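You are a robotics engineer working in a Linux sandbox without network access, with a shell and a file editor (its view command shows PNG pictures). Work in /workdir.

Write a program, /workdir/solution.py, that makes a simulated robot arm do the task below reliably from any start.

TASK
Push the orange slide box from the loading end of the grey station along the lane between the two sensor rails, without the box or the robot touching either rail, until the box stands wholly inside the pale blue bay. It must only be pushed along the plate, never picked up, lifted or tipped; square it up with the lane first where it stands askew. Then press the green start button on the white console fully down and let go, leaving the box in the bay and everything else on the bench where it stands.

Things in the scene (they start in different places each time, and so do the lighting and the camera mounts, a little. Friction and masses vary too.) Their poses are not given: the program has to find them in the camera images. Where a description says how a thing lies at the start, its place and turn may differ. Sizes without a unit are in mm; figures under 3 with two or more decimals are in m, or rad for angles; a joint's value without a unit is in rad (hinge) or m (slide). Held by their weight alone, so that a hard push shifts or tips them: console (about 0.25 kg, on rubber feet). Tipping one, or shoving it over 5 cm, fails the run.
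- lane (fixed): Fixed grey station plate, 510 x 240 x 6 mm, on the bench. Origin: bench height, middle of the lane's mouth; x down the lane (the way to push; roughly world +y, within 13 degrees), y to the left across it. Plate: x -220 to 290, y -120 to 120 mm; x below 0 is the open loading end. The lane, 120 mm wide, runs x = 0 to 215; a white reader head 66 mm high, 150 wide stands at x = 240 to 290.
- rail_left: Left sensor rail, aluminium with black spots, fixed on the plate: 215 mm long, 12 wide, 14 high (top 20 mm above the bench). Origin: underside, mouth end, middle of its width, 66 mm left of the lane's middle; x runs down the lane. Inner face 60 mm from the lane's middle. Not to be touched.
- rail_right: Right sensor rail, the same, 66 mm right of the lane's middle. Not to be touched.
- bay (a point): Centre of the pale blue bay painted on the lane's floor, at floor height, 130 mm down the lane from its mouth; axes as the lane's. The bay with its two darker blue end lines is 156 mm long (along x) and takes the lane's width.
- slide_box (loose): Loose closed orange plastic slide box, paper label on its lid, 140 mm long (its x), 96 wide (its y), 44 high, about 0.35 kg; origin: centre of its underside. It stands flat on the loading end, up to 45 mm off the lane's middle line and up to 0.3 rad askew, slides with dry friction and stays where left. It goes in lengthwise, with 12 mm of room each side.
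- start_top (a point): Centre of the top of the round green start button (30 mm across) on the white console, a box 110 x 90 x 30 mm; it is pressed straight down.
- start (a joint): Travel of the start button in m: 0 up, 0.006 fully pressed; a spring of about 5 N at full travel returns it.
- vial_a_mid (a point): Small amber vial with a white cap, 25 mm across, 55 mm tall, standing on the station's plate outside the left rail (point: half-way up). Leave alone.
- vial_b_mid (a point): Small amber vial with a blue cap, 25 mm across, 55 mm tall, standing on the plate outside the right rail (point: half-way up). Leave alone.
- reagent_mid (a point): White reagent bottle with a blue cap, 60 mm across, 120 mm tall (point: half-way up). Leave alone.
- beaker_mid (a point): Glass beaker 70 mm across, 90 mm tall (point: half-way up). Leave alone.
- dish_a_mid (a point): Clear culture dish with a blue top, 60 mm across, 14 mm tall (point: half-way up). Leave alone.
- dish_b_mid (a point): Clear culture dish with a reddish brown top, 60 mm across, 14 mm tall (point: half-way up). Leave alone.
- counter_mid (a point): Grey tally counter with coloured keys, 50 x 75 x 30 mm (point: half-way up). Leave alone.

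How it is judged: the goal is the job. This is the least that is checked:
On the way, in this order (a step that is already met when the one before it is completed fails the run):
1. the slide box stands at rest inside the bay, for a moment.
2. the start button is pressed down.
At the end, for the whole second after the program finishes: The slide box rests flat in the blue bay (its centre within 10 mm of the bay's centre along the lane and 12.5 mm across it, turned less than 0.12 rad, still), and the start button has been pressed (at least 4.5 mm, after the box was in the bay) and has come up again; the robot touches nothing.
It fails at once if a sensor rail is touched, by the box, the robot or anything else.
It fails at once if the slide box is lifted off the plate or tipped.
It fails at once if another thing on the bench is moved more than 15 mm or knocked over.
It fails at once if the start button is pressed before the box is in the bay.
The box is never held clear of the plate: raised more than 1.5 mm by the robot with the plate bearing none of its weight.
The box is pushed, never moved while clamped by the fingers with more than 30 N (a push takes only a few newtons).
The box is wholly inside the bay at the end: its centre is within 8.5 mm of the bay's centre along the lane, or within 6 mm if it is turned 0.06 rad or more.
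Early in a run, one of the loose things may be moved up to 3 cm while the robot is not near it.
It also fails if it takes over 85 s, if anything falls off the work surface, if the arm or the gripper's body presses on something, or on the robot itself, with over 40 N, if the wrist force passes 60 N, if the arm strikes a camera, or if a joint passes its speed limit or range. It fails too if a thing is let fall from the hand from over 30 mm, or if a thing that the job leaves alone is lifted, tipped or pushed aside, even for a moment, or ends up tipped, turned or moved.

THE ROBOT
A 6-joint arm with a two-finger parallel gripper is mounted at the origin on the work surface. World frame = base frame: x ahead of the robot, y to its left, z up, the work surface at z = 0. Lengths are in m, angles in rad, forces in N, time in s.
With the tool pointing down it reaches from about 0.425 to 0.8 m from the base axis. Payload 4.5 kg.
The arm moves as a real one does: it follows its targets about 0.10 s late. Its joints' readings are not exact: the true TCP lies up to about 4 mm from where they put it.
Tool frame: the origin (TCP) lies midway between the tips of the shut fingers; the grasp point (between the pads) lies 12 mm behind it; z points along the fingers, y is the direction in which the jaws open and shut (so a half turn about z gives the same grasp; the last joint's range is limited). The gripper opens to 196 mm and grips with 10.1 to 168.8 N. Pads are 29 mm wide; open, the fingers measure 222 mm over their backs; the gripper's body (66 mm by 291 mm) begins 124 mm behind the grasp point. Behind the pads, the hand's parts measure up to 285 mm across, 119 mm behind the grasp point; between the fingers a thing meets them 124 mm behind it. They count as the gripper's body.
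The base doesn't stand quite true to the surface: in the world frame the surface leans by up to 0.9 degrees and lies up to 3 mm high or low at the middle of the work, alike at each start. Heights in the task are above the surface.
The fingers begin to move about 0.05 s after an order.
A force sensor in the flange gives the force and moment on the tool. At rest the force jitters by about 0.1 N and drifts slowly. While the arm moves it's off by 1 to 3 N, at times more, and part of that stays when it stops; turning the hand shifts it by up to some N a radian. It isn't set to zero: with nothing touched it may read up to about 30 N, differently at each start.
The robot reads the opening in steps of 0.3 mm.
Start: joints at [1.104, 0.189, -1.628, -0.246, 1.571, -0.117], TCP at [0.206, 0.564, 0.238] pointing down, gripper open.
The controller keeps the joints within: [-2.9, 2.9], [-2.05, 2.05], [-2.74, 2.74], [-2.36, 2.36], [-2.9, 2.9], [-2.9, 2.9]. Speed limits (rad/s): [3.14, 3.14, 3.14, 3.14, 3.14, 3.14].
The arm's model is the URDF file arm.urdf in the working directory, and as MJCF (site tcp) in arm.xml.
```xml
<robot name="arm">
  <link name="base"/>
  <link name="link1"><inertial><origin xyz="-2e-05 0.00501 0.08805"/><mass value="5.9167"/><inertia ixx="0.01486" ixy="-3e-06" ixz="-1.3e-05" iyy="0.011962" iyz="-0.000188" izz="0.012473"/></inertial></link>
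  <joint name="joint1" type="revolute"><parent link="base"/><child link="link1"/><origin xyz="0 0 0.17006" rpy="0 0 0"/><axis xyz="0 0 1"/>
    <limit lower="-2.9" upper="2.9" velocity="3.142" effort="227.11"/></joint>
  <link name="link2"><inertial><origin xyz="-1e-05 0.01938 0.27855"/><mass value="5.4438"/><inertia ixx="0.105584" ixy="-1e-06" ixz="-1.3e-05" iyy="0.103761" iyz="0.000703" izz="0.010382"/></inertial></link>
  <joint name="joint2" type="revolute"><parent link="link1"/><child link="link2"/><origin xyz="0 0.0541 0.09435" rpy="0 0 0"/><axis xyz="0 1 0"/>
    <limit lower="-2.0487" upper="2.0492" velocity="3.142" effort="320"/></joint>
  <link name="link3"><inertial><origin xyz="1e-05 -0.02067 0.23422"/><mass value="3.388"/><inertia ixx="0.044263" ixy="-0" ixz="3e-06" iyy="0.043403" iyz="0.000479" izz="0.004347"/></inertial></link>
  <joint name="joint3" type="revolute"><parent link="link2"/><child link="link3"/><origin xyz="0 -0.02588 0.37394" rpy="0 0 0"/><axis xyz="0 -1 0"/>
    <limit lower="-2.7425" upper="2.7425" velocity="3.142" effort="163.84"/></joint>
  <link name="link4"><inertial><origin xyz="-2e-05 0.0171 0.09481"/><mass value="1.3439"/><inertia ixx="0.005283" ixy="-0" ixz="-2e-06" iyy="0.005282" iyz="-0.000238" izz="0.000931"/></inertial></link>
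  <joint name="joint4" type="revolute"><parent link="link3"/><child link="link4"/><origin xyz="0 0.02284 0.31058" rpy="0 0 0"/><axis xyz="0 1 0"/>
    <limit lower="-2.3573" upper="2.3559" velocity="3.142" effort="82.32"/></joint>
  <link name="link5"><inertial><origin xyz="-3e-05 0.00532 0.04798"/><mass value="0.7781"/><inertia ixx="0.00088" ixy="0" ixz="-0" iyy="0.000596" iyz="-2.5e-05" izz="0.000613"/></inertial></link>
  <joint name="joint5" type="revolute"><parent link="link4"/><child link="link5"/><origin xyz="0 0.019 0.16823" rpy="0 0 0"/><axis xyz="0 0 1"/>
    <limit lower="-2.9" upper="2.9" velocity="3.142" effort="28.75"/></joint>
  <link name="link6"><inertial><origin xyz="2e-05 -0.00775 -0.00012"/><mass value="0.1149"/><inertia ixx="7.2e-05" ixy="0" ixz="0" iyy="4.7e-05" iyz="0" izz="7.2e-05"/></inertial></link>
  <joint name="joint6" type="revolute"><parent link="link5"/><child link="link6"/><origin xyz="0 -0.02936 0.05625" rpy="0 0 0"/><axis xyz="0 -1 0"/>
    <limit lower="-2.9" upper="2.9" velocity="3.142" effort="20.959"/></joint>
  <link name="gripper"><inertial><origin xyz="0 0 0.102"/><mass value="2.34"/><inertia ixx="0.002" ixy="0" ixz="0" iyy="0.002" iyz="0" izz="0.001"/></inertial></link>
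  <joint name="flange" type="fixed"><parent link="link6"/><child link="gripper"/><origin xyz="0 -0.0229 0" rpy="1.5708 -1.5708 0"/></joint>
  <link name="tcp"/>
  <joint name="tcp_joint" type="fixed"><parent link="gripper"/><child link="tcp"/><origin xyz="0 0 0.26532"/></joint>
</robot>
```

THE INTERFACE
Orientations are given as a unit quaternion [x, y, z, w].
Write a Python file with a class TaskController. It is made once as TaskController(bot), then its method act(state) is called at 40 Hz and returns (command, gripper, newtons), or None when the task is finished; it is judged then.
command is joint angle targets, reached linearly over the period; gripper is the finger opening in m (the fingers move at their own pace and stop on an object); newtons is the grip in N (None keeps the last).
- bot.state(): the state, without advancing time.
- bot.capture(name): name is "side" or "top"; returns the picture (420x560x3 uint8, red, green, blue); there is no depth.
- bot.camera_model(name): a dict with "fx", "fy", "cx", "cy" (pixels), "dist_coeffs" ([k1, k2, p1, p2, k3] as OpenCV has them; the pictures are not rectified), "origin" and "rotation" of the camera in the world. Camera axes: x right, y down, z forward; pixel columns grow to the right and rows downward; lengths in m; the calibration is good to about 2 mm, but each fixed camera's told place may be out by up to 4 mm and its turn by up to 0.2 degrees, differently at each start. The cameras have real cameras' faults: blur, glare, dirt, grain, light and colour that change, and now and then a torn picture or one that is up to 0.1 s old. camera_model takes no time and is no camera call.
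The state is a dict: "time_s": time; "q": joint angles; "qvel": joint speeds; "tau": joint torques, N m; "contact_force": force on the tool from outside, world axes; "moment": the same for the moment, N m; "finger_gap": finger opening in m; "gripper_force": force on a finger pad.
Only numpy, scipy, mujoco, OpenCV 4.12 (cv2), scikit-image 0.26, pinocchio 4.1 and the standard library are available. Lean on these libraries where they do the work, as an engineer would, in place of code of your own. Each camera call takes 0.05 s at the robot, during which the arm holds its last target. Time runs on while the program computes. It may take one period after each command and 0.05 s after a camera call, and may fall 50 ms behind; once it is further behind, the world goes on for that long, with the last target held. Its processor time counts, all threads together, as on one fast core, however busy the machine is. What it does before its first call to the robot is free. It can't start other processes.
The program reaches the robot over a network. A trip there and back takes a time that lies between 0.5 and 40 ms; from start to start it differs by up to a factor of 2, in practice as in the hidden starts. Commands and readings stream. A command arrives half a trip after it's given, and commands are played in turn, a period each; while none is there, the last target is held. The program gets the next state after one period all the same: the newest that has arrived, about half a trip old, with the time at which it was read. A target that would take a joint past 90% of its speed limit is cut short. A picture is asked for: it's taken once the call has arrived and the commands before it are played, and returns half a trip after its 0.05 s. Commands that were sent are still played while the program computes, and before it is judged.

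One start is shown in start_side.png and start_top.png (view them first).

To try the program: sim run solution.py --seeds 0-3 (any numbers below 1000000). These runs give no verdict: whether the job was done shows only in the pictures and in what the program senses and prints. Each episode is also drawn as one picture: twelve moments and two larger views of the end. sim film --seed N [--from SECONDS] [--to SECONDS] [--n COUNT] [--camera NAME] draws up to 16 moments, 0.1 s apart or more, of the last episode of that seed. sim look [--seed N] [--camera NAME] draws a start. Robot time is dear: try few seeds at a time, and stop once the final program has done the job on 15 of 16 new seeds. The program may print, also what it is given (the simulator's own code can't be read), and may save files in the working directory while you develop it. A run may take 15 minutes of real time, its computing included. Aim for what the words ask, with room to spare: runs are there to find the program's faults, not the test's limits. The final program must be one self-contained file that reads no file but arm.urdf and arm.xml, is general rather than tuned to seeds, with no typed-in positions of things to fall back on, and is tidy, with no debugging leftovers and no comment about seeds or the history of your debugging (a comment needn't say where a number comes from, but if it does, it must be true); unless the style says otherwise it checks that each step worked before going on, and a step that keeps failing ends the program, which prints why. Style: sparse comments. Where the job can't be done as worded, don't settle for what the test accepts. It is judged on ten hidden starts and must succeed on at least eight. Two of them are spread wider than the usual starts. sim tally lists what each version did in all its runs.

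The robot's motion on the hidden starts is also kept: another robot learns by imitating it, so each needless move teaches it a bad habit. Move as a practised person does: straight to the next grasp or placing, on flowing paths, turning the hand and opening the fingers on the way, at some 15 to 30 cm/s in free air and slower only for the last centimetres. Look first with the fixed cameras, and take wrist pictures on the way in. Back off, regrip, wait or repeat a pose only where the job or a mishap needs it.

View /workdir/start_side.png

View /workdir/start_top.png

```bash
cd /workdir; ls -la; cat arm.xml; sim --help; sim run --help; sim look --help; sim film --help; nproc
```

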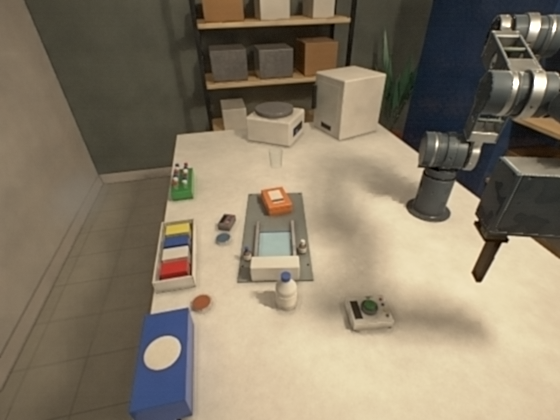

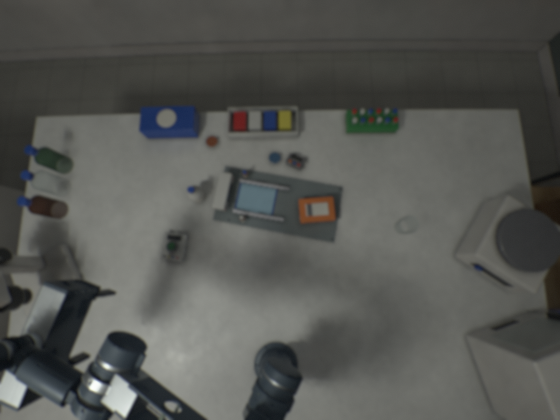

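```text
total 496
drwxr-xr-x  3 agent agent   4096 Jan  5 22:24 .
drwxr-xr-x 23 root  root    4096 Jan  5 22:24 ..
-rw-r--r--  1 agent agent   3059 Jan  1  1970 arm.urdf
-rw-r--r--  1 agent agent   2099 Jan  1  1970 arm.xml
drwxr-xr-x  2 agent agent   4096 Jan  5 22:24 pics
-rw-r--r--  1 agent agent 253179 Jan  1  1970 start_side.png
-rw-r--r--  1 agent agent 230414 Jan  1  1970 start_top.png
<mujoco model="arm">
  <compiler angle="radian" eulerseq="XYZ"/>
  <worldbody>
    <body name="link1" pos="0 0 0.17006" euler="0 0 0">
      <joint name="joint1" axis="0 0 1" range="-2.9 2.9" armature="1.38"/>
      <inertial pos="-2e-05 0.00501 0.08805" mass="5.9167" fullinertia="0.01486 0.011962 0.012473 -3e-06 -1.3e-05 -0.000188"/>
      <body name="link2" pos="0 0.0541 0.09435" euler="0 0 0">
        <joint name="joint2" axis="0 1 0" range="-2.0487 2.0492" armature="2.33"/>
        <inertial pos="-1e-05 0.01938 0.27855" mass="5.4438" fullinertia="0.105584 0.103761 0.010382 -1e-06 -1.3e-05 0.000703"/>
        <body name="link3" pos="0 -0.02588 0.37394" euler="0 0 0">
          <joint name="joint3" axis="0 -1 0" range="-2.7425 2.7425" armature="0.855"/>
          <inertial pos="1e-05 -0.02067 0.23422" mass="3.388" fullinertia="0.044263 0.043403 0.004347 -0 3e-06 0.000479"/>
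          <body name="link4" pos="0 0.02284 0.31058" euler="0 0 0">
            <joint name="joint4" axis="0 1 0" range="-2.3573 2.3559" armature="0.515"/>
            <inertial pos="-2e-05 0.0171 0.09481" mass="1.3439" fullinertia="0.005283 0.005282 0.000931 -0 -2e-06 -0.000238"/>
            <body name="link5" pos="0 0.019 0.16823" euler="0 0 0">
              <joint name="joint5" axis="0 0 1" range="-2.9 2.9" armature="0.165"/>
              <inertial pos="-3e-05 0.00532 0.04798" mass="0.7781" fullinertia="0.00088 0.000596 0.000613 0 -0 -2.5e-05"/>
              <body name="link6" pos="0 -0.02936 0.05625" euler="0 0 0">
                <joint name="joint6" axis="0 -1 0" range="-2.9 2.9" armature="0.117"/>
                <inertial pos="2e-05 -0.00775 -0.00012" mass="0.1149" fullinertia="7.2e-05 4.7e-05 7.2e-05 0 0 0"/>
                <body name="gripper" pos="0 -0.0229 0" euler="1.5708 -1.5708 0">
                  <inertial pos="0 0 0.102" mass="2.34" diaginertia="0.002 0.002 0.001"/>
                  <site name="tcp" pos="0 0 0.26532"/>
                </body>
              </body>
            </body>
          </body>
        </body>
      </body>
    </body>
  </worldbody>
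</mujoco>usage: sim [-h] {run,look,film,tally} ...

positional arguments:
  {run,look,film,tally}

options:
  -h, --help            show this help message and exit
usage: sim run [-h] [--seeds SEEDS] [--film] program

positional arguments:
  program

options:
  -h, --help     show this help message and exit
  --seeds SEEDS
  --film
usage: sim look [-h] [--seed SEED] [--camera CAMERA]

options:
  -h, --help       show this help message and exit
  --seed SEED
  --camera CAMERA
usage: sim film [-h] [--seed SEED] [--from START] [--to STOP] [--n N]
                [--camera CAMERA]

options:
  -h, --help       show this help message and exit
  --seed SEED
  --from START
  --to STOP
  --n N
  --camera CAMERA
4
```

```bash
cd /workdir; mkdir -p data; cat > grab.py <<'E'
import numpy as np, pickle, time, glob
class TaskController:
    def __init__(s, bot):
        s.bot=bot
    def act(s, st):
        d={'cam':{n:s.bot.camera_model(n) for n in('side','top')},'img':{'side':[],'top':[]},'st':st}
        for i in range(4):
            for n in('side','top'): d['img'][n].append(s.bot.capture(n))
        k='%.5f'%abs(d['cam']['top']['origin'][1])
        print(k,d['cam'],st,s.bot.state()['time_s'])
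        pickle.dump(d,open('data/g%s.pkl'%k,'wb'))
        return None
E
time sim run grab.py --seeds 0-7; ls data pics
```

```text
seed 0: ran (2.02 s)
  peaks (forces smoothed over 0.04 s; joint_speed as a share of its limit): {'wrist_N': 0.05, 'joint_speed': 0.0}
  printed:
    0.04513 {'side': {'fx': 305.9816666666667, 'fy': 305.795, 'cx': 280.67833333333334, 'cy': 213.79333333333335, 'dist_coeffs': array([0., 0., 0., 0., 0.]), 'origin': array([0.79700768, 0.8694514 , 0.73143162]), 'rotation': array([ 0.09838066,  0.88223762, -0.45793798, -0.04765331])}, 'top': {'fx': 292.0, 'fy': 292.0, 'cx': 283.0, 'cy': 215.0, 'dist_coeffs': array([-0.0309,  0.    ,  0.    ,  0.    ,  0.    ]), 'origin': array([ 0.39648187, -0.0451331 ,  1.20396991]), 'rotation': array([ 0.70916254, -0.69998603,  0.0619717 , -0.05716253])}} {'time_s': 0.0, 'q': array([ 1.10398548,  0.18887478, -1.62874778, -0.2456163 ,  1.57079677,
           -0.11703599]), 'qvel': array([ 0.00026229, -0.00065315, -0.0004659 , -0.00076362, -0.00104542,
           -0.00037365]), 'tau': array([ 9.64772233e-02, -4.23545792e+01,  2.93018209e+01, -8.26220957e+00,
            1.64592838e-02,  1.56406823e-02]), 'contact_force': array([ 3.02299661,  5.44438725, -9.0960129 ]), 'moment': array([ 0.1341598 , -0.17623871, -0.06007759]), 'gripper_force': 0.0, 'finger_gap': 0.1965} 0.7
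seed 1: ran (1.99 s)
  peaks (forces smoothed over 0.04 s; joint_speed as a share of its limit): {'wrist_N': 0.05, 'joint_speed': 0.0}
  printed:
    0.02533 {'side': {'fx': 305.9816666666667, 'fy': 305.795, 'cx': 280.67833333333334, 'cy': 213.79333333333335, 'dist_coeffs': array([0., 0., 0., 0., 0.]), 'origin': array([0.81342921, 0.86706238, 0.72702768]), 'rotation': array([ 0.11317212,  0.87767032, -0.46219793, -0.05709598])}, 'top': {'fx': 292.0, 'fy': 292.0, 'cx': 283.0, 'cy': 215.0, 'dist_coeffs': array([-0.0309,  0.    ,  0.    ,  0.    ,  0.    ]), 'origin': array([ 0.39831177, -0.02533155,  1.1873023 ]), 'rotation': array([ 0.71035556, -0.69828409,  0.07324273, -0.04929315])}} {'time_s': 0.0, 'q': array([ 1.10400231,  0.1888902 , -1.62877125, -0.24563305,  1.57080152,
           -0.11699147]), 'qvel': array([-0.00018753, -0.00033606, -0.00036996, -0.00051997,  0.00020628,
            0.00019391]), 'tau': array([ 1.04935178e-01, -4.24057244e+01,  2.93211249e+01, -8.25641731e+00,
            5.95591381e-02,  3.63603579e-02]), 'contact_force': array([ 0.70969465, -5.45111236, -2.3525671 ]), 'moment': array([-0.05191443,  0.0247385 , -0.06039949]), 'gripper_force': 0.0, 'finger_gap': 0.1965} 0.675
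seed 2: ran (2.02 s)
  peaks (forces smoothed over 0.04 s; joint_speed as a share of its limit): {'wrist_N': 0.05, 'joint_speed': 0.0}
  printed:
    0.05304 {'side': {'fx': 305.9816666666667, 'fy': 305.795, 'cx': 280.67833333333334, 'cy': 213.79333333333335, 'dist_coeffs': array([0., 0., 0., 0., 0.]), 'origin': array([0.79787657, 0.87679601, 0.73472947]), 'rotation': array([ 0.09184924,  0.88116686, -0.46042396, -0.05584323])}, 'top': {'fx': 292.0, 'fy': 292.0, 'cx': 283.0, 'cy': 215.0, 'dist_coeffs': array([-0.0309,  0.    ,  0.    ,  0.    ,  0.    ]), 'origin': array([ 0.39437725, -0.05304015,  1.1865141 ]), 'rotation': array([ 0.70483773, -0.70434667,  0.05082012, -0.06720759])}} {'time_s': 0.0, 'q': array([ 1.10402496,  0.18889078, -1.62876043, -0.24561787,  1.57078321,
           -0.11697797]), 'qvel': array([-0.00026864, -0.00074218,  0.00059914, -0.00025821, -0.0001089 ,
           -0.00085195]), 'tau': array([ 9.66173382e-02, -4.24401048e+01,  2.93002967e+01, -8.26298711e+00,
            1.99983600e-02, -2.80557958e-02]), 'contact_force': array([-0.22929213, -1.8627734 , -7.87536338]), 'moment': array([ 0.06667087,  0.10849643, -0.02648948]), 'gripper_force': 0.0, 'finger_gap': 0.1965} 0.7
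seed 3: ran (1.95 s)
  peaks (forces smoothed over 0.04 s; joint_speed as a share of its limit): {'wrist_N': 0.05, 'joint_speed': 0.0}
  printed:
    0.05644 {'side': {'fx': 305.9816666666667, 'fy': 305.795, 'cx': 280.67833333333334, 'cy': 213.79333333333335, 'dist_coeffs': array([0., 0., 0., 0., 0.]), 'origin': array([0.81446785, 0.87798281, 0.72321939]), 'rotation': array([ 0.10674262,  0.88265546, -0.45388952, -0.0592424 ])}, 'top': {'fx': 292.0, 'fy': 292.0, 'cx': 283.0, 'cy': 215.0, 'dist_coeffs': array([-0.0309,  0.    ,  0.    ,  0.    ,  0.    ]), 'origin': array([ 0.42352157, -0.05643984,  1.21986567]), 'rotation': array([ 0.7108944 , -0.70040123,  0.04538399, -0.04480585])}} {'time_s': 0.0, 'q': array([ 1.10400864,  0.18888775, -1.62877723, -0.24561979,  1.57082417,
           -0.11700034]), 'qvel': array([-0.00037577, -0.00012573,  0.00025668, -0.00012873, -0.00063154,
           -0.00069919]), 'tau': array([ 6.39730752e-02, -4.24978672e+01,  2.92915098e+01, -8.21922951e+00,
            3.84034860e-02, -5.55383207e-03]), 'contact_force': array([2.64907765, 0.16699686, 0.59437734]), 'moment': array([ 0.0001968 , -0.03549493, -0.01322937]), 'gripper_force': 0.0, 'finger_gap': 0.1965} 0.6333
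seed 4: ran (2.0 s)
  peaks (forces smoothed over 0.04 s; joint_speed as a share of its limit): {'wrist_N': 0.05, 'joint_speed': 0.0}
  printed:
    0.05404 {'side': {'fx': 305.9816666666667, 'fy': 305.795, 'cx': 280.67833333333334, 'cy': 213.79333333333335, 'dist_coeffs': array([0., 0., 0., 0., 0.]), 'origin': array([0.79005843, 0.87921869, 0.72499376]), 'rotation': array([ 0.09308635,  0.88358355, -0.45713497, -0.04052971])}, 'top': {'fx': 292.0, 'fy': 292.0, 'cx': 283.0, 'cy': 215.0, 'dist_coeffs': array([-0.0309,  0.    ,  0.    ,  0.    ,  0.    ]), 'origin': array([ 0.41459602, -0.05403843,  1.21216573]), 'rotation': array([-0.69556249,  0.71351112, -0.06130544,  0.05776118])}} {'time_s': 0.0, 'q': array([ 1.10400628,  0.18889091, -1.62876518, -0.24560629,  1.57080503,
           -0.11700149]), 'qvel': array([-1.34075798e-04, -2.96696192e-04,  4.80100060e-07, -7.83250681e-04,
           -8.03266045e-04, -2.18924918e-04]), 'tau': array([ 8.98153466e-02, -4.24703669e+01,  2.92913351e+01, -8.24751997e+00,
           -1.48825661e-02, -2.13039208e-02]), 'contact_force': array([-6.79442458, -0.7298759 , -1.96232034]), 'moment': array([ 0.00060664,  0.21086018, -0.06803263]), 'gripper_force': 0.0, 'finger_gap': 0.1965} 0.6833
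seed 5: ran (1.92 s)
  peaks (forces smoothed over 0.04 s; joint_speed as a share of its limit): {'wrist_N': 0.05, 'joint_speed': 0.0}
  printed:
    0.04540 {'side': {'fx': 305.9816666666667, 'fy': 305.795, 'cx': 280.67833333333334, 'cy': 213.79333333333335, 'dist_coeffs': array([0., 0., 0., 0., 0.]), 'origin': array([0.80447896, 0.86693692, 0.74420801]), 'rotation': array([ 0.11786597,  0.88103749, -0.45519609, -0.05174034])}, 'top': {'fx': 292.0, 'fy': 292.0, 'cx': 283.0, 'cy': 215.0, 'dist_coeffs': array([-0.0309,  0.    ,  0.    ,  0.    ,  0.    ]), 'origin': array([ 0.40111886, -0.04539705,  1.21920318]), 'rotation': array([-0.7032697 ,  0.70644544, -0.06083861,  0.05143182])}} {'time_s': 0.0, 'q': array([ 1.10400991,  0.18887307, -1.62876955, -0.24564545,  1.57080823,
           -0.11702263]), 'qvel': array([ 0.00011377,  0.00023576, -0.00013162, -0.00107347, -0.00030257,
           -0.00038388]), 'tau': array([ 9.36733112e-02, -4.25418514e+01,  2.92522691e+01, -8.22954313e+00,
           -2.53507873e-02,  1.81977866e-02]), 'contact_force': array([ 1.0936791 , -6.34831929, -1.29631416]), 'moment': array([-0.38417526, -0.12136333,  0.26140996]), 'gripper_force': 0.0, 'finger_gap': 0.1965} 0.6167
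seed 6: ran (2.02 s)
  peaks (forces smoothed over 0.04 s; joint_speed as a share of its limit): {'wrist_N': 0.05, 'joint_speed': 0.0}
  printed:
    0.04125 {'side': {'fx': 305.9816666666667, 'fy': 305.795, 'cx': 280.67833333333334, 'cy': 213.79333333333335, 'dist_coeffs': array([0., 0., 0., 0., 0.]), 'origin': array([0.79935465, 0.89118794, 0.71625202]), 'rotation': array([ 0.10057604,  0.88156561, -0.45855802, -0.04950835])}, 'top': {'fx': 292.0, 'fy': 292.0, 'cx': 283.0, 'cy': 215.0, 'dist_coeffs': array([-0.0309,  0.    ,  0.    ,  0.    ,  0.    ]), 'origin': array([ 0.39380688, -0.04124679,  1.1844617 ]), 'rotation': array([ 0.71077255, -0.69711463,  0.07272783, -0.05953341])}} {'time_s': 0.0, 'q': array([ 1.10398397,  0.18887031, -1.62877016, -0.24562701,  1.57077762,
           -0.11698088]), 'qvel': array([-0.00041463,  0.00011009,  0.00023342, -0.00083461, -0.00071143,
           -0.0001704 ]), 'tau': array([ 7.76870910e-02, -4.24744836e+01,  2.92977161e+01, -8.21096919e+00,
            5.73257270e-02,  1.74800399e-02]), 'contact_force': array([-2.69091704,  7.36122019,  0.78919404]), 'moment': array([0.19501437, 0.05860831, 0.06159544]), 'gripper_force': 0.0, 'finger_gap': 0.1965} 0.7
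seed 7: ran (2.02 s)
  peaks (forces smoothed over 0.04 s; joint_speed as a share of its limit): {'wrist_N': 0.05, 'joint_speed': 0.0}
  printed:
    0.04501 {'side': {'fx': 305.9816666666667, 'fy': 305.795, 'cx': 280.67833333333334, 'cy': 213.79333333333335, 'dist_coeffs': array([0., 0., 0., 0., 0.]), 'origin': array([0.79013528, 0.86235752, 0.7241044 ]), 'rotation': array([ 0.11310154,  0.88311002, -0.45322963, -0.04367658])}, 'top': {'fx': 292.0, 'fy': 292.0, 'cx': 283.0, 'cy': 215.0, 'dist_coeffs': array([-0.0309,  0.    ,  0.    ,  0.    ,  0.    ]), 'origin': array([ 0.38367857, -0.04501264,  1.19540349]), 'rotation': array([ 0.71392255, -0.69411362,  0.06268271, -0.06776256])}} {'time_s': 0.0, 'q': array([ 1.10399014,  0.18889149, -1.62877375, -0.24565191,  1.57080517,
           -0.11701718]), 'qvel': array([-3.22369224e-04, -4.26155833e-04,  2.19866468e-04, -4.34321124e-04,
            3.63221241e-05, -7.49651069e-04]), 'tau': array([ 8.88025893e-02, -4.24305092e+01,  2.92661029e+01, -8.17377292e+00,
           -9.88733875e-03, -5.42016843e-02]), 'contact_force': array([ 1.56996118, -5.14812804,  0.52654728]), 'moment': array([-0.10430494, -0.03596762, -0.00127301]), 'gripper_force': 0.0, 'finger_gap': 0.1965} 0.7
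8 run
data:
g0.02533.pkl
g0.04125.pkl
g0.04501.pkl
g0.04513.pkl
g0.04540.pkl
g0.05304.pkl
g0.05404.pkl
g0.05644.pkl

pics:

real	0m9.864s
user	0m0.023s
sys	0m0.004s
```

```bash
cd /workdir; cat > v.py <<'E'
import pickle,glob,cv2,numpy as np
D=[pickle.load(open(f,'rb')) for f in sorted(glob.glob('data/g*.pkl'))]
def m(n,box,s,out):
    T=[cv2.resize(d['img'][n][0][box[1]:box[3],box[0]:box[2],::-1],None,fx=s,fy=s,interpolation=cv2.INTER_CUBIC) for d in D[:8]]
    cv2.imwrite(out,np.vstack([np.hstack(T[i:i+2]) for i in range(0,8,2)]))
m('top',(130,130,430,290),3,'t.png'); m('side',(170,160,470,360),2.6,'s.png')
d=D[3]
cv2.imwrite('z.png',np.hstack([cv2.resize(d['img']['top'][0][140:280,200:360,::-1],None,fx=6,fy=6,interpolation=cv2.INTER_CUBIC),cv2.resize(d['img']['side'][0][170:310,220:340,::-1],None,fx=6,fy=6,interpolation=cv2.INTER_CUBIC)]))
E
python3 v.py
```

View /workdir/t.png

View /workdir/s.png

View /workdir/z.png

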